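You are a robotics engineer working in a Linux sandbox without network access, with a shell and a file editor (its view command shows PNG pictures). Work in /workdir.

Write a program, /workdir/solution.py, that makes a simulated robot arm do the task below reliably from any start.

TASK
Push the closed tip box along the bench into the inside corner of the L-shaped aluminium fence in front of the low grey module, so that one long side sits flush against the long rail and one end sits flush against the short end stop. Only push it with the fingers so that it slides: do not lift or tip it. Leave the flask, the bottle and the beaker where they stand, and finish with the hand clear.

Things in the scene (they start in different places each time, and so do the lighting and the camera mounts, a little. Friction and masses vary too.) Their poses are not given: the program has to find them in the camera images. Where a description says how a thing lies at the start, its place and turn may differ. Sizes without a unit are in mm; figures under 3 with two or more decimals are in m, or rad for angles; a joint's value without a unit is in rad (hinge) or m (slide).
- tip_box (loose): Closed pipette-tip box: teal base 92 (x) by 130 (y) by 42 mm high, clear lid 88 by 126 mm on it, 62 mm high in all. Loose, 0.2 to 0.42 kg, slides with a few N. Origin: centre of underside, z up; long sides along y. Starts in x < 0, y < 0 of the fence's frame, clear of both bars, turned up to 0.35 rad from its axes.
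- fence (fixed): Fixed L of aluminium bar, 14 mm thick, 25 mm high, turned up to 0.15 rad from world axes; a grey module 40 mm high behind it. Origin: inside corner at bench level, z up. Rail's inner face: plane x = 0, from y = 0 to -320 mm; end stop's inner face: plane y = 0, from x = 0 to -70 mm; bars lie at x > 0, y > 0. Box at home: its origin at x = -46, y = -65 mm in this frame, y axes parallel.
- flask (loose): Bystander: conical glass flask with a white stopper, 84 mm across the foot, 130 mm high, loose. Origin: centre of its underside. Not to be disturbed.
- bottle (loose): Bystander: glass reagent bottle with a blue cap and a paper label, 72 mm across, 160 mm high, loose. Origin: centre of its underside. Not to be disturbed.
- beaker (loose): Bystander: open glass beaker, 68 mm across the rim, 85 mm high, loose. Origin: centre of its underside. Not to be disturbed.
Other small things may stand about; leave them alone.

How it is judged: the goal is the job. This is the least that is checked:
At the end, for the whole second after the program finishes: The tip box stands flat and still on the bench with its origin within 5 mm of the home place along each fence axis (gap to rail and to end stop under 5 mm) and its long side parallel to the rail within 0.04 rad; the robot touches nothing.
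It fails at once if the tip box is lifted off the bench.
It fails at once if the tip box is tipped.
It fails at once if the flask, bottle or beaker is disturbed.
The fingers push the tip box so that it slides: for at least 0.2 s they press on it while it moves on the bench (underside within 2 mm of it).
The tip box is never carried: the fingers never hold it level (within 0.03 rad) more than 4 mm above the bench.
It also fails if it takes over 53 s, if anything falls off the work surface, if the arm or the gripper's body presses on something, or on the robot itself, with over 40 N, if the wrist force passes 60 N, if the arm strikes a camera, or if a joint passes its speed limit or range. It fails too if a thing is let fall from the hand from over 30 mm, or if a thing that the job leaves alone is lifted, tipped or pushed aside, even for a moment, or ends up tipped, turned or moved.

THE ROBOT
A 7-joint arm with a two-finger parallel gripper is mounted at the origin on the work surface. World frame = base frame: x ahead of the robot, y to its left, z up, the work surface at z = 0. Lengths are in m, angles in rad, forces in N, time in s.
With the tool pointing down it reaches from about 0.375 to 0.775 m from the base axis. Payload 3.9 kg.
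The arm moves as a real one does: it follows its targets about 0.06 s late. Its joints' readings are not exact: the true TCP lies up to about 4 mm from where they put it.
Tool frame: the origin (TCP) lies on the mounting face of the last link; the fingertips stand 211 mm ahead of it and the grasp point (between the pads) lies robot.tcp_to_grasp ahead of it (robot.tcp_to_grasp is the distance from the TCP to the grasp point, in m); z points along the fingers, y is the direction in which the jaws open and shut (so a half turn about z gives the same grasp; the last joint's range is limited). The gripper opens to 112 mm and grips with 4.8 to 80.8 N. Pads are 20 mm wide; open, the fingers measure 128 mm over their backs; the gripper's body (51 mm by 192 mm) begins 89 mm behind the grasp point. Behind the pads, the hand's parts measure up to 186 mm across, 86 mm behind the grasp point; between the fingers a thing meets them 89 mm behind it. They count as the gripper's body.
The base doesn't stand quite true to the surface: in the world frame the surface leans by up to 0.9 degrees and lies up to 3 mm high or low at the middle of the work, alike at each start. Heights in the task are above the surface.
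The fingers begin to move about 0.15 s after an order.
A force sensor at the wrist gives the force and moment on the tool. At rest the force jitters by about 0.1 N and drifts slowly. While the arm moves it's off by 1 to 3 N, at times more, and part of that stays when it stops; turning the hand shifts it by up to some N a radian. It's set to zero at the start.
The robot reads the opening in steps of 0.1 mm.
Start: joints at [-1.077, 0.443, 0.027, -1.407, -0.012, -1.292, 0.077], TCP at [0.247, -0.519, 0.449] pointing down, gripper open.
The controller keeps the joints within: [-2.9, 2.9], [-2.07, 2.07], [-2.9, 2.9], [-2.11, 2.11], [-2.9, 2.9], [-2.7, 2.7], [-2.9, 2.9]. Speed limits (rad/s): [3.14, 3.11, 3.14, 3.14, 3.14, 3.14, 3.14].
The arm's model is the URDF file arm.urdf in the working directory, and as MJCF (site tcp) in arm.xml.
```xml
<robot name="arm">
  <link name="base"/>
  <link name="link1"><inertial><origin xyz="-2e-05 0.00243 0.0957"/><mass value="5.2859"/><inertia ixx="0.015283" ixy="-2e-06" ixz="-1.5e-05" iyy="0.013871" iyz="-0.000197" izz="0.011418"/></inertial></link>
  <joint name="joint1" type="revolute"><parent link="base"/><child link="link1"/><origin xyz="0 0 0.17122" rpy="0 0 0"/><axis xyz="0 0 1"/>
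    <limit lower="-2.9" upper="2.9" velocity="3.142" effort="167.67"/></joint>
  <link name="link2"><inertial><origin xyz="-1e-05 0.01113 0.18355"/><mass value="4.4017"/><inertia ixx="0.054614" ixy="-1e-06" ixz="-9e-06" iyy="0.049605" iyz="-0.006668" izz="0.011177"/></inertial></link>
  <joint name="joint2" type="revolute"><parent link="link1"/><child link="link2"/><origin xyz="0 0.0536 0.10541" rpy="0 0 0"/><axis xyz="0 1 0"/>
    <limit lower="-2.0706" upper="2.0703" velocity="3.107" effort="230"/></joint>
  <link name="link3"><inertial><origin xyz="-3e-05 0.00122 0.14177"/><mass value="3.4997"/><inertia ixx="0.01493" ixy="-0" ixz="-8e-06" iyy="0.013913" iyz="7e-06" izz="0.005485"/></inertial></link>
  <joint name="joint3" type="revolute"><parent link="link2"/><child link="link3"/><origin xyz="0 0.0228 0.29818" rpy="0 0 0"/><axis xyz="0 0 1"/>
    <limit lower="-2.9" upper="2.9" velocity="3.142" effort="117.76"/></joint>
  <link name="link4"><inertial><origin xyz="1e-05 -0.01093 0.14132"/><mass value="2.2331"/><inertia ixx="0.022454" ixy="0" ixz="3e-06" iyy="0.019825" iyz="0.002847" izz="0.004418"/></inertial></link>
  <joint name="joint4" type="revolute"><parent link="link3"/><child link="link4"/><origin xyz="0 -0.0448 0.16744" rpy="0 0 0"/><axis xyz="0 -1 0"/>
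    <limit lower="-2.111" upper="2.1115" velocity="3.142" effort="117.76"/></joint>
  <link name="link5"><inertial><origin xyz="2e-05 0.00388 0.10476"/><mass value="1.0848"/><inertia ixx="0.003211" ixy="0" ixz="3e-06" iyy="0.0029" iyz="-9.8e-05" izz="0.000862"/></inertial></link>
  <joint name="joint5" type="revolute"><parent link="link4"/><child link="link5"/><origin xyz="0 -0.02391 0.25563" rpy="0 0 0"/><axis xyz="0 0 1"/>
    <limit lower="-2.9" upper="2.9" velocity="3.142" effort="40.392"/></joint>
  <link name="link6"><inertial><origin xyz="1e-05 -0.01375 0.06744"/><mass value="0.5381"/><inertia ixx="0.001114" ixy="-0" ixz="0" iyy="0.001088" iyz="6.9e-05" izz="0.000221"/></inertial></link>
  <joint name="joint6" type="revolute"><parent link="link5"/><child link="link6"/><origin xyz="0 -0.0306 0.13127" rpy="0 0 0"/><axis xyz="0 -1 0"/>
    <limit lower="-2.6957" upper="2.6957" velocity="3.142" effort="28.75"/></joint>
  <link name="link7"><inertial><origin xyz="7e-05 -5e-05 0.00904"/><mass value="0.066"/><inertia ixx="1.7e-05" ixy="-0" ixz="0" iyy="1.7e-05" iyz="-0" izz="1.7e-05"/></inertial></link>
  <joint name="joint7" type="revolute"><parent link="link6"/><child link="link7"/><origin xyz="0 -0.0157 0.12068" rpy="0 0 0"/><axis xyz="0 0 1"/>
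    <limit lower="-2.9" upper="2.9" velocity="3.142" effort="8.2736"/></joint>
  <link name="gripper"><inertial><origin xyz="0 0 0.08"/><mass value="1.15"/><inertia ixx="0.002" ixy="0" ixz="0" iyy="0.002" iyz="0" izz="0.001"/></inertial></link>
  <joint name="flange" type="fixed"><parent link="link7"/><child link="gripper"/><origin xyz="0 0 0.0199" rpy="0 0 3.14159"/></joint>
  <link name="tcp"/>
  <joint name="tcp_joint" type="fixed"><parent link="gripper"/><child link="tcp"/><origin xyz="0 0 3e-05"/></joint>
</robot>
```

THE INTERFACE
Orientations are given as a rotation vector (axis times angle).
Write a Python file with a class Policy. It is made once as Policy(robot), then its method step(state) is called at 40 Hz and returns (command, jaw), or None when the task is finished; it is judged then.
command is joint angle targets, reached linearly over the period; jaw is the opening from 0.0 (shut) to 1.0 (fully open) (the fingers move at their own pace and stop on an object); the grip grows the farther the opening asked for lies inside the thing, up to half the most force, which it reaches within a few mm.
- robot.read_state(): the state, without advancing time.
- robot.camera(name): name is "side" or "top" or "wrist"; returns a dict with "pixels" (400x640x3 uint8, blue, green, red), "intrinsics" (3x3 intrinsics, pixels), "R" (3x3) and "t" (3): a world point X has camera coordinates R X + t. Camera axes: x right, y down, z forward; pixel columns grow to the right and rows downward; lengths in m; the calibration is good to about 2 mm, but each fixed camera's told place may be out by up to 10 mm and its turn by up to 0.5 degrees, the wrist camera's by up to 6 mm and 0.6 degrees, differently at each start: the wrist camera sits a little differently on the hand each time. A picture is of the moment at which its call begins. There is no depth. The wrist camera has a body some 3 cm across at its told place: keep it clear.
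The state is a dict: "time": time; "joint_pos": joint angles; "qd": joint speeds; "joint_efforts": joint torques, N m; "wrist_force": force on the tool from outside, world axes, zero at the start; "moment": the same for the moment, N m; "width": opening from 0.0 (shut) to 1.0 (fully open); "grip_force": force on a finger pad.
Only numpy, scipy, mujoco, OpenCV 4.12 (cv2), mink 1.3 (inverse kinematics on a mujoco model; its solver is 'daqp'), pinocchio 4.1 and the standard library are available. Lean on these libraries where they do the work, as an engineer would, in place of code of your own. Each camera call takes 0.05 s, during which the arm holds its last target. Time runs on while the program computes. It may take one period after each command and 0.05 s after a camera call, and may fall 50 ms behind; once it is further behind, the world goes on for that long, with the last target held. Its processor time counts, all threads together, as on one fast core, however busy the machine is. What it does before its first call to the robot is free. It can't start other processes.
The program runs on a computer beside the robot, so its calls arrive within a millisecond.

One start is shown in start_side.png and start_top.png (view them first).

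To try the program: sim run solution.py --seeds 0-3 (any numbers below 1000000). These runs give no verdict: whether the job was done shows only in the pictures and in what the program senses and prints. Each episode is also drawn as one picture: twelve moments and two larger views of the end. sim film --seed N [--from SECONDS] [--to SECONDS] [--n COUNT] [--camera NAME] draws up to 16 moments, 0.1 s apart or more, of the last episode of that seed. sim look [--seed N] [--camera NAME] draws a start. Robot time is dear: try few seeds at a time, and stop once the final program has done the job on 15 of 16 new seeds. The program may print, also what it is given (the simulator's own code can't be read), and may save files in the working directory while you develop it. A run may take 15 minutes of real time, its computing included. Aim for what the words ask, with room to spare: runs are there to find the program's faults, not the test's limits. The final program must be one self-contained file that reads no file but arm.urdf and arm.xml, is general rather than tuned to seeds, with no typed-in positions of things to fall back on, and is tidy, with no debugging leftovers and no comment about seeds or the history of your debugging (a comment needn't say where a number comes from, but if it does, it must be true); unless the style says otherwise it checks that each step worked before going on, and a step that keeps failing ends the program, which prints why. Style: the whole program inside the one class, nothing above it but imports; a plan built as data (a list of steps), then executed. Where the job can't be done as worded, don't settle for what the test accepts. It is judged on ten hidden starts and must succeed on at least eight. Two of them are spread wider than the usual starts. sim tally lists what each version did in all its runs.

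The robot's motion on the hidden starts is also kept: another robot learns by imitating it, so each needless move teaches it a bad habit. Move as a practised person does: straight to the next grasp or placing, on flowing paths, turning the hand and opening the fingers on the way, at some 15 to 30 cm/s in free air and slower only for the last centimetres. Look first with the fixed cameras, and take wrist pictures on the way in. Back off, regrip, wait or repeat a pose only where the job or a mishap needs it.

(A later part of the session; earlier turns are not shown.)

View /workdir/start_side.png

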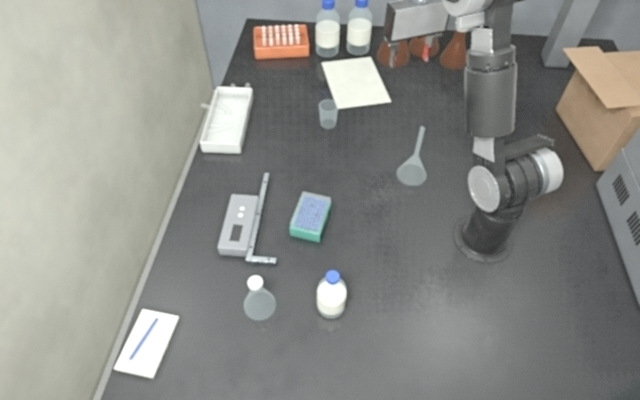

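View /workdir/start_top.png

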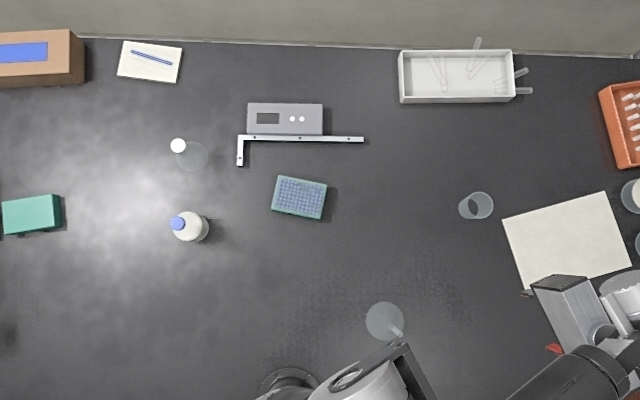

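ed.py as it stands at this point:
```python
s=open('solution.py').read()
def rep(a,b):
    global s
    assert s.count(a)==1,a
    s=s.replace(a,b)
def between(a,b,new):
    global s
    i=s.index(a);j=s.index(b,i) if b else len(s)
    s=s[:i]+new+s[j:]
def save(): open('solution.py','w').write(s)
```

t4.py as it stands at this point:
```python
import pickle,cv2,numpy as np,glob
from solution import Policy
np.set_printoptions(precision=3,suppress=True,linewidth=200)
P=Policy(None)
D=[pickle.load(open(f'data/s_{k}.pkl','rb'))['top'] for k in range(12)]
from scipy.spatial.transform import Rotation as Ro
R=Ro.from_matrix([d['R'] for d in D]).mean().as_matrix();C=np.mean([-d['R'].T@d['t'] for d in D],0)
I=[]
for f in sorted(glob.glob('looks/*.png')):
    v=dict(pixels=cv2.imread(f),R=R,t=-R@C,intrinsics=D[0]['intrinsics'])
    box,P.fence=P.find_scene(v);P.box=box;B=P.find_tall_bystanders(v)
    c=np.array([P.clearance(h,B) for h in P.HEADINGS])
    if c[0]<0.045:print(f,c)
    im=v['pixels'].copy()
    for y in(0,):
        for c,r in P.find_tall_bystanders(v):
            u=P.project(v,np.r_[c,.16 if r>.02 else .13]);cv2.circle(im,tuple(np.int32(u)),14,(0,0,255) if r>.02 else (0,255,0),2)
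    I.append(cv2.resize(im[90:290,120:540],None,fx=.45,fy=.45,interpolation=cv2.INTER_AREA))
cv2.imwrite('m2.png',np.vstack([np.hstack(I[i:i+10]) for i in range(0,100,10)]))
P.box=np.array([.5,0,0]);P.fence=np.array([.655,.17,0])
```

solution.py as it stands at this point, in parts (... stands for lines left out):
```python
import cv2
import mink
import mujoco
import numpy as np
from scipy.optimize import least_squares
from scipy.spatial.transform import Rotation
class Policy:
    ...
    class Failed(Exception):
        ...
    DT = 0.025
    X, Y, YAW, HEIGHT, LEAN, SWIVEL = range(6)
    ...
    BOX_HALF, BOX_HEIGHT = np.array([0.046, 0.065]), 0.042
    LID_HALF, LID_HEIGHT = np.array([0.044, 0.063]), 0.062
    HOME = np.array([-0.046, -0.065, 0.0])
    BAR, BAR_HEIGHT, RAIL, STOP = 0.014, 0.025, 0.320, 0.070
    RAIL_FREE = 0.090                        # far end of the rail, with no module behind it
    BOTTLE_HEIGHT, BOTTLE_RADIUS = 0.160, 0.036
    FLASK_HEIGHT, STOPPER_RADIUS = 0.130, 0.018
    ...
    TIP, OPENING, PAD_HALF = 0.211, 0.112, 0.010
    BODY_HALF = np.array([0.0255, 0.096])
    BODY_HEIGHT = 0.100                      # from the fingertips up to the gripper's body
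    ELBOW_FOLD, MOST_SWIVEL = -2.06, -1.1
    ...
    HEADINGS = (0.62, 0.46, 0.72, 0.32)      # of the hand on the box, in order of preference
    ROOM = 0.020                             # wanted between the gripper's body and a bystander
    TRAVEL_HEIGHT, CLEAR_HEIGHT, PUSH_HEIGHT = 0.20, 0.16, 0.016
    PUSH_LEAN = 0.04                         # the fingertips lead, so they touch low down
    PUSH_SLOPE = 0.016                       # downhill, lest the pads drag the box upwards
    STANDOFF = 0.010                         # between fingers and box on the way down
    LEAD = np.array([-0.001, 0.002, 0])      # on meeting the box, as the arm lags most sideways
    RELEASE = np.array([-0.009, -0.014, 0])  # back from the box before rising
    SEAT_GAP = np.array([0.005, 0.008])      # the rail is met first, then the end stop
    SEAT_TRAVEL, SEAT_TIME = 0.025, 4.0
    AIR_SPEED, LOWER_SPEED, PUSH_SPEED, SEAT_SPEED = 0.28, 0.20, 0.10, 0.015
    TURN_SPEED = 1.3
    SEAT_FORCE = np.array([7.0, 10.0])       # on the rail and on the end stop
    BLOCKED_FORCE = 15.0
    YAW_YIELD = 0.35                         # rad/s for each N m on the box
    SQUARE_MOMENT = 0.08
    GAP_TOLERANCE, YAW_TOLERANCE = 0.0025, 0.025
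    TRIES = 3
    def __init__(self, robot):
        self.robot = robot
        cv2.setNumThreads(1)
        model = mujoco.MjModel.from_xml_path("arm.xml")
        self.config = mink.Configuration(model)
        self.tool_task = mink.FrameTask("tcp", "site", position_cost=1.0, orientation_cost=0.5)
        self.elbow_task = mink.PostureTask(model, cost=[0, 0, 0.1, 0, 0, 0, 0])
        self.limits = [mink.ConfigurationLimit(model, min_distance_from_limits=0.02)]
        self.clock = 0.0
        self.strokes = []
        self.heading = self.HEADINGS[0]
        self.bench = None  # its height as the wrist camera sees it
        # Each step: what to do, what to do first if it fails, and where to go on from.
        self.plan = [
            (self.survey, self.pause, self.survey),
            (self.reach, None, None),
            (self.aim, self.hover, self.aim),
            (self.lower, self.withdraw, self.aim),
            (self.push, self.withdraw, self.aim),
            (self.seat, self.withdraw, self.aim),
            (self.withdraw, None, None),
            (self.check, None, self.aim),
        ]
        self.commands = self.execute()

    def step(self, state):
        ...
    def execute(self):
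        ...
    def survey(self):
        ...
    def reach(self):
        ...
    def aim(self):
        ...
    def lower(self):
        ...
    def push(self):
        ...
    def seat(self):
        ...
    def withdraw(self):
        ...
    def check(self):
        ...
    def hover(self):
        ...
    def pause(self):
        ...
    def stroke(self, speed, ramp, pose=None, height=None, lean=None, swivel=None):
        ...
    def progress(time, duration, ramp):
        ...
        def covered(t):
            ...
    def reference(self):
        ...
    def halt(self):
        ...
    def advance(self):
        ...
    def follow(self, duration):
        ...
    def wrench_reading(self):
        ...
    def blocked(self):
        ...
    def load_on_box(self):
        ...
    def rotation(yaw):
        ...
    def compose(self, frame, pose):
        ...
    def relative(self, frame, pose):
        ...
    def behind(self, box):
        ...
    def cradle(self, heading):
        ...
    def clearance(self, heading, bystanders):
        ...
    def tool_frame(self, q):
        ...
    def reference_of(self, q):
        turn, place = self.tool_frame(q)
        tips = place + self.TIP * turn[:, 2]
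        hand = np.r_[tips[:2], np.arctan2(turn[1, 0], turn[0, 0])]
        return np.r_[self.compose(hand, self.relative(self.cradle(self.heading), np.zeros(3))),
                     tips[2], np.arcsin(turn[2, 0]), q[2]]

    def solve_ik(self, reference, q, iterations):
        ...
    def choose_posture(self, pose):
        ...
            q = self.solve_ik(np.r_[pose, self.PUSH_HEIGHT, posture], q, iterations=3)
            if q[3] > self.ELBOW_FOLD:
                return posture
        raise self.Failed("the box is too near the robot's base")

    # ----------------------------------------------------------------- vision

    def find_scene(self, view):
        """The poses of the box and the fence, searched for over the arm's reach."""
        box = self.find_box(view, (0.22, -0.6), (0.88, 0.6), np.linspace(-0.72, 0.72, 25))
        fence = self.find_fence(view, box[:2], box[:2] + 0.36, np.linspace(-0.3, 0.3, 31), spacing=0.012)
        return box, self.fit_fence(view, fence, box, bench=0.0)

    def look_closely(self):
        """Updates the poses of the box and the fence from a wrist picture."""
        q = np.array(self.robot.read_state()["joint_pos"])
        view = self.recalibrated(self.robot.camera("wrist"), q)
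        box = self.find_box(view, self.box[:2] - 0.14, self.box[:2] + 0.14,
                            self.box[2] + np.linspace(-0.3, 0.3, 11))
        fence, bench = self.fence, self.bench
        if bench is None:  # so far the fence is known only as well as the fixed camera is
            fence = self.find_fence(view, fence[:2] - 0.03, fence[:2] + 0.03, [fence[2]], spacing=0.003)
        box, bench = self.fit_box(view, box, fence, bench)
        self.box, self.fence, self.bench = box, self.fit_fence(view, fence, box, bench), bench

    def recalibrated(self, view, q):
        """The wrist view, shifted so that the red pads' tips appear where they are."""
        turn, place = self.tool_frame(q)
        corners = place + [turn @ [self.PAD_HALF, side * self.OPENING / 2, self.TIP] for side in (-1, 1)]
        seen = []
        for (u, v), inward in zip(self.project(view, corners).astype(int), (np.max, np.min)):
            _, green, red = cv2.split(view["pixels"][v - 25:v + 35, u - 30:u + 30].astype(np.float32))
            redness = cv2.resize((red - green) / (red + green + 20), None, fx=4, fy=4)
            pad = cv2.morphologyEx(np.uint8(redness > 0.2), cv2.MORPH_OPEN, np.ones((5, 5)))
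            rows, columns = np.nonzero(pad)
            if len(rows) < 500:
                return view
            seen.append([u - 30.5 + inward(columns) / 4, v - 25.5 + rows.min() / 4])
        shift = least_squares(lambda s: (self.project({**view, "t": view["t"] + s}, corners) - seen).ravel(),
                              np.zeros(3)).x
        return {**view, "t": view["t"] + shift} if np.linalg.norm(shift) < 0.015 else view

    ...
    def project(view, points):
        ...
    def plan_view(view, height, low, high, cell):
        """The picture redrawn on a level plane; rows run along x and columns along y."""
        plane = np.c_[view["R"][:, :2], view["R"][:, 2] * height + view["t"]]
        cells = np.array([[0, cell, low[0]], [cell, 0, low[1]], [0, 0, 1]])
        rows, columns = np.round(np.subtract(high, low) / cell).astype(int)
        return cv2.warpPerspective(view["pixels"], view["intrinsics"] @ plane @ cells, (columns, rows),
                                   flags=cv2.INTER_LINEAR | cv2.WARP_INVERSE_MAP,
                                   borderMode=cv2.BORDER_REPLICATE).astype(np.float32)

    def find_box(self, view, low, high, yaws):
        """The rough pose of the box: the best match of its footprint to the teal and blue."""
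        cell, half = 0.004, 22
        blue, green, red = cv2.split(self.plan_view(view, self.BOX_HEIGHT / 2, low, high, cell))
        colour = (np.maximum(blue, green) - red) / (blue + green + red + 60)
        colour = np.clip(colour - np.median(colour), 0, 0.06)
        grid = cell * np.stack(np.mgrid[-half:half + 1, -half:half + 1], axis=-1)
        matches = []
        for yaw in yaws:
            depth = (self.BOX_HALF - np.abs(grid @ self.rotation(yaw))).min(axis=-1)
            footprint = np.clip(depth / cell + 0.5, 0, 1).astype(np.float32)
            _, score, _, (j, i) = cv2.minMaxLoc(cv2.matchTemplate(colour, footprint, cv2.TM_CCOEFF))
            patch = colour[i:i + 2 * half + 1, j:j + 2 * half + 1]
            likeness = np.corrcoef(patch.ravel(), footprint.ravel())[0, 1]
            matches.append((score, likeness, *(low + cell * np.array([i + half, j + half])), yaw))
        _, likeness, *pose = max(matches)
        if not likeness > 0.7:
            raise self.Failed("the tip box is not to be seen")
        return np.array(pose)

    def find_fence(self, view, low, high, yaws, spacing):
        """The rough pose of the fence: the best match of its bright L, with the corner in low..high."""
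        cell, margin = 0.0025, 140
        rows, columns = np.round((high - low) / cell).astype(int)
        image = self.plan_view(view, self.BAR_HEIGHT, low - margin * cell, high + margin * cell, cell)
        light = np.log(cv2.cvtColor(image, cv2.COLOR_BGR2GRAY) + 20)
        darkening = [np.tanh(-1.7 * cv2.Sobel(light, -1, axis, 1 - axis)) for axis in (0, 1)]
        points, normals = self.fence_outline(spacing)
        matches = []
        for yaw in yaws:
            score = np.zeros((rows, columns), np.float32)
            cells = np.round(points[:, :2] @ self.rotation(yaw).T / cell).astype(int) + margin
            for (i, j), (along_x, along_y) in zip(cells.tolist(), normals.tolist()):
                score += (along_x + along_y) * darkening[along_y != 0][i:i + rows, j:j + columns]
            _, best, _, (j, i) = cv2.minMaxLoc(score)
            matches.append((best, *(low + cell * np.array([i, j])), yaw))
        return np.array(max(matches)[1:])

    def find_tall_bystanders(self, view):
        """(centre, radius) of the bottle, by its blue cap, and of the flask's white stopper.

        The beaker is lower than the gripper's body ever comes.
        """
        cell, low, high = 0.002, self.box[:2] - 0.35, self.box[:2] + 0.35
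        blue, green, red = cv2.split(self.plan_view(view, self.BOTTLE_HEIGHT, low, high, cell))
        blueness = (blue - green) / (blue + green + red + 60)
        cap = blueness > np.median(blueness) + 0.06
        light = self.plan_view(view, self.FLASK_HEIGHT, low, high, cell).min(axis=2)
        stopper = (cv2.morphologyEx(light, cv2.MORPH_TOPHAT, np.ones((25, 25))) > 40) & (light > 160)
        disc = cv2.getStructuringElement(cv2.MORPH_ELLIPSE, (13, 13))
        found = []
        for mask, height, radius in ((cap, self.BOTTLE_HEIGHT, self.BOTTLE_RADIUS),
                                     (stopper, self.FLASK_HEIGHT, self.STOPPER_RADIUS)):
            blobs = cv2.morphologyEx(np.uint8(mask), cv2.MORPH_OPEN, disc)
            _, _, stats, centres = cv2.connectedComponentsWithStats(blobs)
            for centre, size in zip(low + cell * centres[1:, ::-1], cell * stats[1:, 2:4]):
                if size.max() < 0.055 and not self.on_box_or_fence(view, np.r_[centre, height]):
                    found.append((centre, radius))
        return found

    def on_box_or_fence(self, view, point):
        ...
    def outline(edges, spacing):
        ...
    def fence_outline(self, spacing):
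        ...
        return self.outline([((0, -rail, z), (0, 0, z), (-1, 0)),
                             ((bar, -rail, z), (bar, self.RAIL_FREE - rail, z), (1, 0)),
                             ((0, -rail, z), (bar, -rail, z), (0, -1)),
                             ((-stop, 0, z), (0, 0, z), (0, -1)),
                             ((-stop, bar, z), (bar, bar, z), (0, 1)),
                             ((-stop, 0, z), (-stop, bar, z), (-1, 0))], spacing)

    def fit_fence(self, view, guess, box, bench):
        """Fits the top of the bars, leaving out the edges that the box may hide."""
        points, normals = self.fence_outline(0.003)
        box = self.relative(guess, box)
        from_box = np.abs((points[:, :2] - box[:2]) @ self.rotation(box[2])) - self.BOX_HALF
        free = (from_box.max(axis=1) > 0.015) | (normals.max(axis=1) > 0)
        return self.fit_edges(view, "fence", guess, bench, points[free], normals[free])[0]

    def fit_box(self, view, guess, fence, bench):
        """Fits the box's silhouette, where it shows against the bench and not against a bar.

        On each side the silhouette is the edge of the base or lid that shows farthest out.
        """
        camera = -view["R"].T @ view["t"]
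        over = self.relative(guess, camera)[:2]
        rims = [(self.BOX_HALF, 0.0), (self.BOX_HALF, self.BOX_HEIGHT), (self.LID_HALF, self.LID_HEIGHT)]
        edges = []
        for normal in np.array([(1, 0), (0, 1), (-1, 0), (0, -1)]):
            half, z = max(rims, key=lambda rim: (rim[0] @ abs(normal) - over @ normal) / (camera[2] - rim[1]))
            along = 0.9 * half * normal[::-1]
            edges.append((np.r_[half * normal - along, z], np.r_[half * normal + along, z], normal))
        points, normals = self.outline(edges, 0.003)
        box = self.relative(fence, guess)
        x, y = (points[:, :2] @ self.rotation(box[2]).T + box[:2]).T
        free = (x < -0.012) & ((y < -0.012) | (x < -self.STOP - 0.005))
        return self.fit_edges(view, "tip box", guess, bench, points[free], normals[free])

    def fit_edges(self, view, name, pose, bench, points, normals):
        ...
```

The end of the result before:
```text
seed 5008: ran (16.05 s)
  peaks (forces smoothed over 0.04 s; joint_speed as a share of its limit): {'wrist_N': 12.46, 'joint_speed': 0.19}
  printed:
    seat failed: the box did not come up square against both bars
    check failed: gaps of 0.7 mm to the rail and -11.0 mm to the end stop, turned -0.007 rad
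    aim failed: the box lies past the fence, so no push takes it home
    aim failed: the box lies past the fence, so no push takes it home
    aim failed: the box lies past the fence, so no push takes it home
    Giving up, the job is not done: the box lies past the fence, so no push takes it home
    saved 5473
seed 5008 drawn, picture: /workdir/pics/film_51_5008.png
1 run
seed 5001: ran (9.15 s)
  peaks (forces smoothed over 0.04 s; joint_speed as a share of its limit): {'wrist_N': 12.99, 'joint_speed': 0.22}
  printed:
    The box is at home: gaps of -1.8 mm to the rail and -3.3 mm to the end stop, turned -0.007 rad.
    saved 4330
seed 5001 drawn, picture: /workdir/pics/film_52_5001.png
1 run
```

```bash
cd /workdir; export OMP_NUM_THREADS=1 OPENBLAS_NUM_THREADS=1; cat > t3.py <<'E'
import pickle,cv2,numpy as np,glob,time,sys
from solution import Policy
np.set_printoptions(precision=4,suppress=True,linewidth=200)
class Rb:
    def read_state(s): return s.st
    def camera(s,n): return s.c
I=[]
for f in (sorted(glob.glob('data/r_*')) if len(sys.argv)<2 else [f'data/r_{k}.pkl' for k in sys.argv[1:]]):
    d=pickle.load(open(f,'rb'));r=Rb();P=Policy(r)
    P.box,P.fence=P.find_scene(d['pics'][0][1]);rel=P.relative(P.fence,P.box);f0=P.fence;print(f,'top',P.box,P.fence,rel)
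    W=[p for p in d['pics'] if p[0]=='wrist']
    for k,(n,c,st) in enumerate([W[0],W[-1]]):
        if k: P.box=P.compose(P.fence,P.HOME)
        r.st=st;r.c=c;t=time.process_time()
        try:P.look_closely()
        except Exception as e:print('FAIL',e)
        t=time.process_time()-t
        v=P.recalibrated(c,st['joint_pos']);im=cv2.resize(c['pixels'],None,fx=1.6,fy=1.6,interpolation=cv2.INTER_CUBIC)
        print('   wrist',P.relative(f0,P.fence),'rel err',1000*(P.relative(P.fence,P.box)-(P.HOME if k else rel)).round(4),'bench %.4f'%(P.bench or 0),'mount',v['t']-c['t'],round(t,3))
        pts=P.fence_outline(.004)[0];bx=np.array([(x,y,.062) for x in(-.044,.044) for y in(-.063,.063)])
        for p,pose in((pts,P.fence),(bx,P.box)):
            p=p+[0,0,P.bench or 0];p[:,:2]=p[:,:2]@P.rotation(pose[2]).T+pose[:2]
            for u in P.project(v,p):cv2.circle(im,tuple(np.int32(u*1.6+.5)),1,(0,0,255),-1)
        I.append(im[:480,100:1000])
cv2.imwrite('m.png',np.vstack([np.hstack(I[i:i+2]) for i in range(0,min(8,len(I)),2)]))
E
python t3.py; python t3.py 5473 4330 >/dev/null
```

View /workdir/m.png

```text
data/r_4245.pkl top [0.472 0.068 0.06 ] [0.5984 0.2693 0.1413] [-0.1535 -0.1815 -0.0813]
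   wrist [ 0.0106 -0.0157  0.0086] rel err [-2.8  2.7  7.5] bench -0.0027 mount [-0.0037  0.006  -0.0005] 0.066
   wrist [ 0.0133 -0.0149  0.0004] rel err [-0.3  1.2 -3.9] bench -0.0027 mount [-0.0038  0.0062 -0.0008] 0.059
data/r_4330.pkl top [ 0.48  0.06 -0.12] [0.6172 0.2313 0.0281] [-0.1419 -0.1674 -0.1481]
   wrist [ 0.008  -0.0012  0.0023] rel err [-1.5  2.7  3.2] bench -0.0034 mount [0.0038 0.003  0.0021] 0.052
   wrist [ 0.0054 -0.0005 -0.0004] rel err [ 1.7  3.3 -5.1] bench -0.0034 mount [ 0.0044  0.0031 -0.0039] 0.048
data/r_4726.pkl top [ 0.42   0.052 -0.42 ] [ 0.5982  0.1626 -0.1335] [-0.1619 -0.1334 -0.2865]
   wrist [ 0.0158 -0.004   0.007 ] rel err [ 1.6  3.4 16.7] bench -0.0007 mount [0.0025 0.0062 0.0031] 0.052
   wrist [ 0.0179 -0.001  -0.0026] rel err [-0.2  1.3 -7.2] bench -0.0007 mount [0.0027 0.0066 0.0034] 0.048
data/r_5306.pkl top [ 0.436 -0.02   0.12 ] [ 0.5958  0.1541 -0.1016] [-0.1414 -0.1894  0.2216]
   wrist [-0.0009 -0.0009  0.0088] rel err [ -1.5   7.2 -13.9] bench -0.0032 mount [-0.001   0.0006 -0.0057] 0.074
   wrist [-0.0002  0.0013  0.0048] rel err [-0.3  0.4 -6.1] bench -0.0032 mount [-0.001   0.0006 -0.0057] 0.066
data/r_5473.pkl top [ 0.5  -0.08 -0.12] [0.6551 0.1185 0.06  ] [-0.1667 -0.1889 -0.18  ]
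   wrist [ 0.0176 -0.0213  0.0031] rel err [-0.6 23.6 10.8] bench -0.0052 mount [-0.002   0.0008 -0.0051] 0.076
   wrist [ 0.018  -0.0284 -0.0029] rel err [-0.5 30.  -9.2] bench -0.0052 mount [-0.0022  0.001  -0.0042] 0.066
data/r_6008.pkl top [ 0.536 -0.136 -0.24 ] [0.6943 0.047  0.0274] [-0.1632 -0.1786 -0.2674]
   wrist [0.0012 0.0011 0.0062] rel err [ 0.4 -0.2 22.4] bench 0.0006 mount [ 0.      0.0033 -0.0017] 0.073
   wrist [0.0022 0.0027 0.0043] rel err [ 0.4  0.9 -6.5] bench 0.0006 mount [ 0.0003  0.0035 -0.002 ] 0.065
data/r_6198.pkl top [ 0.436 -0.16  -0.42 ] [ 0.6065 -0.0449 -0.0878] [-0.1598 -0.1296 -0.3322]
   wrist [0.0048 0.0045 0.0037] rel err [-0.5 -2.7 -0.3] bench -0.0003 mount [ 0.0037  0.0038 -0.0001] 0.074
   wrist [ 0.0061  0.0021 -0.0034] rel err [-0.3  1.2 -2.2] bench -0.0003 mount [ 0.0034  0.0038 -0.0005] 0.065
data/r_6684.pkl top [0.512 0.068 0.   ] [ 0.6738  0.183  -0.1438] [-0.1437 -0.137   0.1438]
   wrist [-0.004  -0.0019  0.0116] rel err [ 2.8  0.7 10.7] bench -0.0019 mount [ 0.0017  0.0064 -0.0008] 0.072
   wrist [-0.0024 -0.0023  0.0073] rel err [ -0.6   0.6 -12.1] bench -0.0019 mount [ 0.0016  0.0063 -0.0014] 0.064
data/r_7703.pkl top [ 0.52   0.028 -0.42 ] [ 0.6864  0.1628 -0.1163] [-0.1496 -0.1532 -0.3037]
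   wrist [-0.0029 -0.0075  0.0002] rel err [  1.5   0.8 -16. ] bench -0.0012 mount [0.0012 0.007  0.0021] 0.075
   wrist [-0.0034 -0.0057 -0.0016] rel err [  0.    0.4 -11. ] bench -0.0012 mount [0.0011 0.0072 0.0028] 0.066
data/r_8362.pkl top [ 0.452 -0.152 -0.3  ] [0.5881 0.04   0.0468] [-0.1449 -0.1855 -0.3468]
   wrist [0.0105 0.0057 0.0137] rel err [-2.3  0.5 -2.9] bench -0.0005 mount [ 0.003   0.0032 -0.0039] 0.074
   wrist [0.0122 0.0072 0.0128] rel err [-0.2  0.4 -6.8] bench -0.0005 mount [ 0.0031  0.0033 -0.0033] 0.066
data/r_8515.pkl top [ 0.576 -0.244  0.48 ] [ 0.685  -0.0177  0.1375] [-0.139  -0.2093  0.3425]
   wrist [0.0054 0.0005 0.0079] rel err [ -1.1   3.9 -15. ] bench 0.0002 mount [-0.0005  0.0002  0.0015] 0.054
   wrist [0.008  0.0027 0.0024] rel err [ 0.2  1.  -9.1] bench 0.0002 mount [-0.0005  0.0001  0.0015] 0.047
data/r_9088.pkl top [ 0.516 -0.192 -0.3  ] [ 0.6655 -0.0451 -0.0747] [-0.1381 -0.1577 -0.2253]
   wrist [ 0.008  -0.0036  0.0119] rel err [  0.3   0.5 -28.1] bench 0.0001 mount [0.003  0.0008 0.0021] 0.052
   wrist [ 0.0087 -0.0023  0.013 ] rel err [  0.3   0.5 -11.7] bench 0.0001 mount [0.0032 0.0009 0.0031] 0.047
data/r_9249.pkl top [ 0.524 -0.024  0.   ] [0.6503 0.177  0.0884] [-0.1436 -0.1891 -0.0884]
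   wrist [ 0.0031 -0.0016  0.0058] rel err [ 3.8  8.3 -8.6] bench -0.0019 mount [-0.0014  0.0049 -0.0014] 0.052
   wrist [0.0028 0.0018 0.0071] rel err [  1.    1.1 -13.3] bench -0.0019 mount [-0.0015  0.0049 -0.0011] 0.047
```

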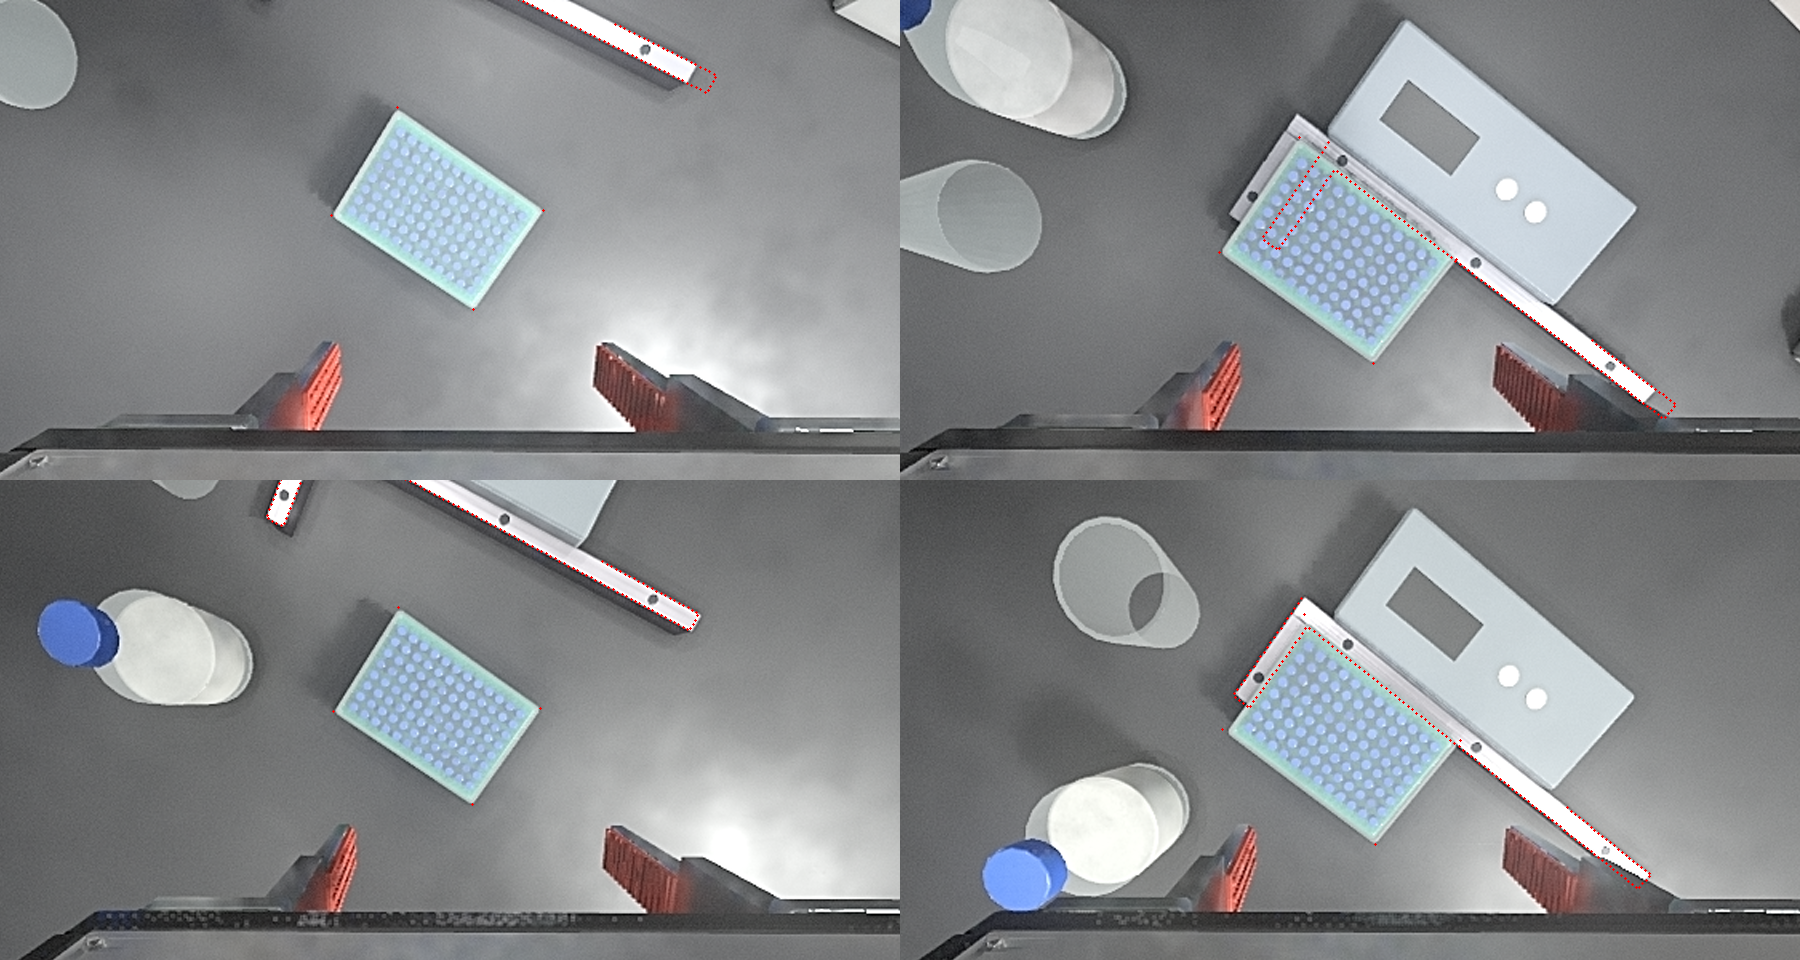

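```bash
cd /workdir; export OMP_NUM_THREADS=1 OPENBLAS_NUM_THREADS=1
python - <<'E'
from ed import *
rep("        self.bench = None  # its height as the wrist camera sees it\n","        self.mount = None  # error of the wrist camera's told place\n        self.bench = None  # height of the bench as that camera sees it\n")
between("    def find_scene","        turn, place = self.tool_frame(q)\n        corners",'''    def find_scene(self, view):
        """The poses of the box and the fence, searched for over the arm's reach."""
        box = self.find_box(view, (0.22, -0.6), (0.88, 0.6), np.linspace(-0.72, 0.72, 25))
        fence = self.find_fence(view, box[:2], box[:2] + 0.36, np.linspace(-0.3, 0.3, 31),
                                *self.fence_outline(0.012))
        return box, self.fit_fence(view, fence, box, bench=0.0)

    def look_closely(self):
        """Updates the poses of the box and the fence from a wrist picture."""
        q = np.array(self.robot.read_state()["joint_pos"])
        view = self.robot.camera("wrist")
        if self.mount is None:
            self.mount = self.mount_error(view, q)
        view = {**view, "t": view["t"] + self.mount}
        box = self.find_box(view, self.box[:2] - 0.14, self.box[:2] + 0.14,
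                            self.box[2] + np.linspace(-0.3, 0.3, 11))
        fence = self.find_fence(view, self.fence[:2] - 0.03, self.fence[:2] + 0.03, [self.fence[2]],
                                *self.unhidden_fence_outline(self.fence, box))
        box, bench = self.fit_box(view, box, fence, self.bench)
        self.box, self.fence, self.bench = box, self.fit_fence(view, fence, box, bench), bench

    def mount_error(self, view, q):
        """The shift of the wrist view that makes the red pads' tips appear where they are."""
''')
rep("                return view\n","                return np.zeros(3)\n")
rep('''return {**view, "t": view["t"] + shift} if np.linalg.norm(shift) < 0.015 else view''','''return shift if np.linalg.norm(shift) < 0.015 else np.zeros(3)''')
between('        """The picture redrawn','    def find_box','''        """The picture redrawn on a level plane: rows along x, columns along y, NaN out of view."""
        plane = np.c_[view["R"][:, :2], view["R"][:, 2] * height + view["t"]]
        cells = np.array([[0, cell, low[0]], [cell, 0, low[1]], [0, 0, 1]])
        rows, columns = np.round(np.subtract(high, low) / cell).astype(int)
        return cv2.warpPerspective(view["pixels"].astype(np.float32), view["intrinsics"] @ plane @ cells,
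                                   (columns, rows), flags=cv2.INTER_LINEAR | cv2.WARP_INVERSE_MAP,
                                   borderValue=(np.nan,) * 3)

''')
rep("np.clip(colour - np.median(colour), 0, 0.06)","np.clip(np.nan_to_num(colour - np.nanmedian(colour)), 0, 0.06)")
rep("def find_fence(self, view, low, high, yaws, spacing):","def find_fence(self, view, low, high, yaws, points, normals):")
rep("the best match of its bright L, with","the best match of its outline, with")
rep("""        darkening = [np.tanh(-1.7 * cv2.Sobel(light, -1, axis, 1 - axis)) for axis in (0, 1)]
        points, normals = self.fence_outline(spacing)
""","""        darkening = [np.nan_to_num(np.tanh(-1.7 * cv2.Sobel(light, -1, axis, 1 - axis))) for axis in (0, 1)]
""")
rep("np.median(blueness)","np.nanmedian(blueness)")
rep("light = self.plan_view(view, self.FLASK_HEIGHT, low, high, cell).min(axis=2)","light = np.nan_to_num(self.plan_view(view, self.FLASK_HEIGHT, low, high, cell).min(axis=2))")
between("    def fit_fence","    def fit_box",'''    def unhidden_fence_outline(self, fence, box):
        """The outline of the bars' top, without the edges that the box may hide."""
        points, normals = self.fence_outline(0.003)
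        box = self.relative(fence, box)
        from_box = np.abs((points[:, :2] - box[:2]) @ self.rotation(box[2])) - self.BOX_HALF
        free = (from_box.max(axis=1) > 0.015) | (normals.max(axis=1) > 0)
        return points[free], normals[free]

    def fit_fence(self, view, guess, box, bench):
        return self.fit_edges(view, "fence", guess, bench, *self.unhidden_fence_outline(guess, box))[0]

''')
save()
E
sed -i "s/v=P.recalibrated(c,st\['joint_pos'\])/v={**c,'t':c['t']+P.mount}/" t3.py; python -W error t3.py; python t4.py
cat > t6.py <<'E'
# replay saved wrist pictures with the prior pushed about, and with the side camera as the survey
import pickle,cv2,numpy as np,glob,time
from solution import Policy
np.set_printoptions(precision=1,suppress=True,linewidth=200)
class Rb:
    def read_state(s): return s.st
    def camera(s,n): return s.c
rng=np.random.default_rng(0)
for f in sorted(glob.glob('data/r_*')):
    d=pickle.load(open(f,'rb'));r=Rb();P=Policy(r);b0,f0=P.find_scene(d['pics'][0][1]);W=[p for p in d['pics'] if p[0]=='wrist'];out=[]
    for k,(n,r.c,r.st) in enumerate([W[0],W[-1]]):
        P.box,P.fence=(b0,f0) if k==0 else (P.compose(P.fence,P.HOME),P.fence);P.look_closely();b,fe,be=P.box,P.fence,P.bench;E=[]
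        for i in range(12):
            P.box=b+rng.uniform(-1,1,3)*[.025,.025,.08];P.fence=fe+rng.uniform(-1,1,3)*[.024,.024,.018];P.bench=be if k else None
            try:P.look_closely();E.append(np.abs(P.relative(P.fence,P.box)-P.relative(fe,b)))
            except P.Failed as e:print(f,k,e)
        out.append(1000*np.max(E,0));P.box,P.fence,P.bench=b,fe,be
    print(f,*out)
for k in range(12):
    s=pickle.load(open(f'data/s_{k}.pkl','rb'));print(1000*(P.find_scene(s['side'])[1]-P.find_scene(s['top'])[1]),end=' ')
E
python t6.py
```

```text
data/r_4245.pkl top [0.472 0.068 0.06 ] [0.5984 0.2693 0.1413] [-0.1535 -0.1815 -0.0813]
   wrist [ 0.0106 -0.0157  0.0086] rel err [-2.8  2.7  7.5] bench -0.0027 mount [-0.0037  0.006  -0.0005] 0.055
   wrist [ 0.0132 -0.0149  0.0001] rel err [-0.4  1.  -3.3] bench -0.0027 mount [-0.0037  0.006  -0.0005] 0.051
data/r_4330.pkl top [ 0.48  0.06 -0.12] [0.6172 0.2313 0.0281] [-0.1419 -0.1674 -0.1481]
   wrist [ 0.008  -0.0012  0.0021] rel err [-1.5  2.7  3.4] bench -0.0034 mount [0.0038 0.003  0.0021] 0.055
   wrist [0.0069 0.0006 0.0017] rel err [ 0.3  0.6 -7.3] bench -0.0034 mount [0.0038 0.003  0.0021] 0.052
data/r_4726.pkl top [ 0.42   0.052 -0.42 ] [ 0.5982  0.1626 -0.1335] [-0.1619 -0.1334 -0.2865]
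   wrist [ 0.016  -0.0039  0.0064] rel err [ 1.5  3.1 17.4] bench -0.0007 mount [0.0025 0.0062 0.0031] 0.056
   wrist [ 0.0177 -0.0013 -0.0028] rel err [-0.1  1.4 -5.5] bench -0.0007 mount [0.0025 0.0062 0.0031] 0.05
data/r_5306.pkl top [ 0.436 -0.02   0.12 ] [ 0.5958  0.1541 -0.1016] [-0.1414 -0.1894  0.2216]
   wrist [-0.0009 -0.0009  0.0088] rel err [ -1.5   7.2 -13.9] bench -0.0032 mount [-0.001   0.0006 -0.0057] 0.056
   wrist [-0.0002  0.0013  0.005 ] rel err [-0.3  0.4 -6.3] bench -0.0032 mount [-0.001   0.0006 -0.0057] 0.051
data/r_5473.pkl top [ 0.5  -0.08 -0.12] [0.6551 0.1185 0.06  ] [-0.1667 -0.1889 -0.18  ]
   wrist [ 0.0176 -0.0034  0.0027] rel err [-0.7  5.5 11.2] bench -0.0052 mount [-0.002   0.0008 -0.0051] 0.058
   wrist [ 0.0181  0.0009 -0.0049] rel err [-0.6  0.6 -6.3] bench -0.0052 mount [-0.002   0.0008 -0.0051] 0.052
data/r_6008.pkl top [ 0.536 -0.136 -0.24 ] [0.6943 0.047  0.0274] [-0.1632 -0.1786 -0.2674]
   wrist [0.0013 0.0011 0.0061] rel err [ 0.4 -0.2 22.5] bench 0.0006 mount [ 0.      0.0033 -0.0017] 0.055
   wrist [0.0024 0.0024 0.0039] rel err [ 0.2  0.8 -6.4] bench 0.0006 mount [ 0.      0.0033 -0.0017] 0.052
data/r_6198.pkl top [ 0.436 -0.16  -0.42 ] [ 0.6065 -0.0449 -0.0878] [-0.1598 -0.1296 -0.3322]
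   wrist [0.0048 0.0045 0.0037] rel err [-0.5 -2.7 -0.3] bench -0.0003 mount [ 0.0037  0.0038 -0.0001] 0.054
   wrist [ 0.0061  0.0025 -0.0031] rel err [-0.4  1.1 -2.5] bench -0.0003 mount [ 0.0037  0.0038 -0.0001] 0.051
data/r_6684.pkl top [0.512 0.068 0.   ] [ 0.6738  0.183  -0.1438] [-0.1437 -0.137   0.1438]
   wrist [-0.004  -0.0019  0.0116] rel err [ 2.8  0.7 10.7] bench -0.0019 mount [ 0.0017  0.0064 -0.0008] 0.062
   wrist [-0.0022 -0.002   0.0072] rel err [ -0.8   0.3 -12.2] bench -0.0019 mount [ 0.0017  0.0064 -0.0008] 0.062
data/r_7703.pkl top [ 0.52   0.028 -0.42 ] [ 0.6864  0.1628 -0.1163] [-0.1496 -0.1532 -0.3037]
   wrist [-0.0029 -0.0075  0.0002] rel err [  1.5   0.8 -16. ] bench -0.0012 mount [0.0012 0.007  0.0021] 0.054
   wrist [-0.0037 -0.0059 -0.0018] rel err [ 0.1  0.7 -9.3] bench -0.0012 mount [0.0012 0.007  0.0021] 0.051
data/r_8362.pkl top [ 0.452 -0.152 -0.3  ] [0.5881 0.04   0.0468] [-0.1449 -0.1855 -0.3468]
   wrist [0.0105 0.0057 0.0137] rel err [-2.3  0.5 -2.9] bench -0.0005 mount [ 0.003   0.0032 -0.0039] 0.053
   wrist [0.0121 0.0069 0.0122] rel err [-0.1  0.5 -6.8] bench -0.0005 mount [ 0.003   0.0032 -0.0039] 0.049
data/r_8515.pkl top [ 0.576 -0.244  0.48 ] [ 0.685  -0.0177  0.1375] [-0.139  -0.2093  0.3425]
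   wrist [0.0055 0.0004 0.0077] rel err [ -1.1   4.  -14.9] bench 0.0002 mount [-0.0005  0.0002  0.0015] 0.055
   wrist [0.0081 0.0028 0.0024] rel err [ 0.3  1.  -9.2] bench 0.0002 mount [-0.0005  0.0002  0.0015] 0.051
data/r_9088.pkl top [ 0.516 -0.192 -0.3  ] [ 0.6655 -0.0451 -0.0747] [-0.1381 -0.1577 -0.2253]
   wrist [ 0.008  -0.0036  0.0119] rel err [  0.3   0.5 -28.1] bench 0.0001 mount [0.003  0.0008 0.0021] 0.055
   wrist [ 0.0084 -0.0028  0.0133] rel err [  0.7   0.9 -11.6] bench 0.0001 mount [0.003  0.0008 0.0021] 0.05
data/r_9249.pkl top [ 0.524 -0.024  0.   ] [0.6503 0.177  0.0884] [-0.1436 -0.1891 -0.0884]
   wrist [ 0.0031 -0.0016  0.0058] rel err [ 3.8  8.3 -8.6] bench -0.0019 mount [-0.0014  0.0049 -0.0014] 0.069
   wrist [0.0021 0.0018 0.0097] rel err [  1.4   1.2 -15. ] bench -0.0019 mount [-0.0014  0.0049 -0.0014] 0.066
looks/160.png [0.01  0.022 0.004 0.028]
data/r_4245.pkl [0.1 0.  0.9] [0.  0.1 0.8]
data/r_4330.pkl [0.1 0.1 0.5] [0.1 0.  0.8]
data/r_4726.pkl [ 0.4 21.1  4.5] [0.1 0.1 1.7]
data/r_5306.pkl [0.  0.1 0.5] [0.1 0.1 1.3]
data/r_5473.pkl [0.1 0.2 0.5] [16.8  0.3  9.2]
data/r_6008.pkl [0.1 0.  0.5] [0.2 0.1 0.5]
data/r_6198.pkl [0.  0.1 0.4] [0.1 0.  1.2]
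data/r_6684.pkl [0.  0.  0.8] [0.  0.1 0.7]
data/r_7703.pkl [0.  0.1 0.4] [17.3  0.5 12.3]
data/r_8362.pkl [0.  0.1 0.7] [0.  0.1 0.6]
data/r_8515.pkl [0.  0.2 0.8] [0.1 0.  0.7]
data/r_9088.pkl [0.1 0.1 0.6] [0.1 0.1 0.9]
data/r_9249.pkl [0.  0.1 1. ] [0.2 0.  1.8]
[-2.   5.3 -0.2] [ 1.3 13.9  0.9] [  4.4 -14.1 -10. ] [-17.   11.4   2.9] [0.2 9.9 7.5] [ 3.1 10.6  8.9] [  3.6   2.8 -11.3] [ 2.6  8.3 -1. ] [-12.7  23.2   4.8] [-10.5 -12.4   2.1] [-3.4 20.1  4.7] [19.2 -2.   0.4] 
Exception ignored in: <_io.FileIO name='data/r_4245.pkl' mode='rb' closefd=True>
Traceback (most recent call last):
  File "/workdir/t3.py", line 9, in <module>
    d=pickle.load(open(f,'rb'));r=Rb();P=Policy(r)
ResourceWarning: unclosed file <_io.BufferedReader name='data/r_4245.pkl'>
Exception ignored in: <_io.FileIO name='data/r_4330.pkl' mode='rb' closefd=True>
Traceback (most recent call last):
  File "/workdir/t3.py", line 9, in <module>
    d=pickle.load(open(f,'rb'));r=Rb();P=Policy(r)
ResourceWarning: unclosed file <_io.BufferedReader name='data/r_4330.pkl'>
Exception ignored in: <_io.FileIO name='data/r_4726.pkl' mode='rb' closefd=True>
Traceback (most recent call last):
  File "/workdir/t3.py", line 9, in <module>
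    d=pickle.load(open(f,'rb'));r=Rb();P=Policy(r)
ResourceWarning: unclosed file <_io.BufferedReader name='data/r_4726.pkl'>
Exception ignored in: <_io.FileIO name='data/r_5306.pkl' mode='rb' closefd=True>
Traceback (most recent call last):
  File "/workdir/t3.py", line 9, in <module>
    d=pickle.load(open(f,'rb'));r=Rb();P=Policy(r)
ResourceWarning: unclosed file <_io.BufferedReader name='data/r_5306.pkl'>
Exception ignored in: <_io.FileIO name='data/r_5473.pkl' mode='rb' closefd=True>
Traceback (most recent call last):
  File "/workdir/t3.py", line 9, in <module>
    d=pickle.load(open(f,'rb'));r=Rb();P=Policy(r)
ResourceWarning: unclosed file <_io.BufferedReader name='data/r_5473.pkl'>
Exception ignored in: <_io.FileIO name='data/r_6008.pkl' mode='rb' closefd=True>
Traceback (most recent call last):
  File "/workdir/t3.py", line 9, in <module>
    d=pickle.load(open(f,'rb'));r=Rb();P=Policy(r)
ResourceWarning: unclosed file <_io.BufferedReader name='data/r_6008.pkl'>
Exception ignored in: <_io.FileIO name='data/r_6198.pkl' mode='rb' closefd=True>
Traceback (most recent call last):
  File "/workdir/t3.py", line 9, in <module>
    d=pickle.load(open(f,'rb'));r=Rb();P=Policy(r)
ResourceWarning: unclosed file <_io.BufferedReader name='data/r_6198.pkl'>
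Exception ignored in: <_io.FileIO name='data/r_6684.pkl' mode='rb' closefd=True>
Traceback (most recent call last):
  File "/workdir/t3.py", line 9, in <module>
    d=pickle.load(open(f,'rb'));r=Rb();P=Policy(r)
ResourceWarning: unclosed file <_io.BufferedReader name='data/r_6684.pkl'>
Exception ignored in: <_io.FileIO name='data/r_7703.pkl' mode='rb' closefd=True>
Traceback (most recent call last):
  File "/workdir/t3.py", line 9, in <module>
    d=pickle.load(open(f,'rb'));r=Rb();P=Policy(r)
ResourceWarning: unclosed file <_io.BufferedReader name='data/r_7703.pkl'>
Exception ignored in: <_io.FileIO name='data/r_8362.pkl' mode='rb' closefd=True>
Traceback (most recent call last):
  File "/workdir/t3.py", line 9, in <module>
    d=pickle.load(open(f,'rb'));r=Rb();P=Policy(r)
ResourceWarning: unclosed file <_io.BufferedReader name='data/r_8362.pkl'>
Exception ignored in: <_io.FileIO name='data/r_8515.pkl' mode='rb' closefd=True>
Traceback (most recent call last):
  File "/workdir/t3.py", line 9, in <module>
    d=pickle.load(open(f,'rb'));r=Rb();P=Policy(r)
ResourceWarning: unclosed file <_io.BufferedReader name='data/r_8515.pkl'>
Exception ignored in: <_io.FileIO name='data/r_9088.pkl' mode='rb' closefd=True>
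Traceback (most recent call last):
  File "/workdir/t3.py", line 9, in <module>
    d=pickle.load(open(f,'rb'));r=Rb();P=Policy(r)
ResourceWarning: unclosed file <_io.BufferedReader name='data/r_9088.pkl'>
Exception ignored in: <_io.FileIO name='data/r_9249.pkl' mode='rb' closefd=True>
Traceback (most recent call last):
  File "/workdir/t3.py", line 9, in <module>
    d=pickle.load(open(f,'rb'));r=Rb();P=Policy(r)
ResourceWarning: unclosed file <_io.BufferedReader name='data/r_9249.pkl'>
```

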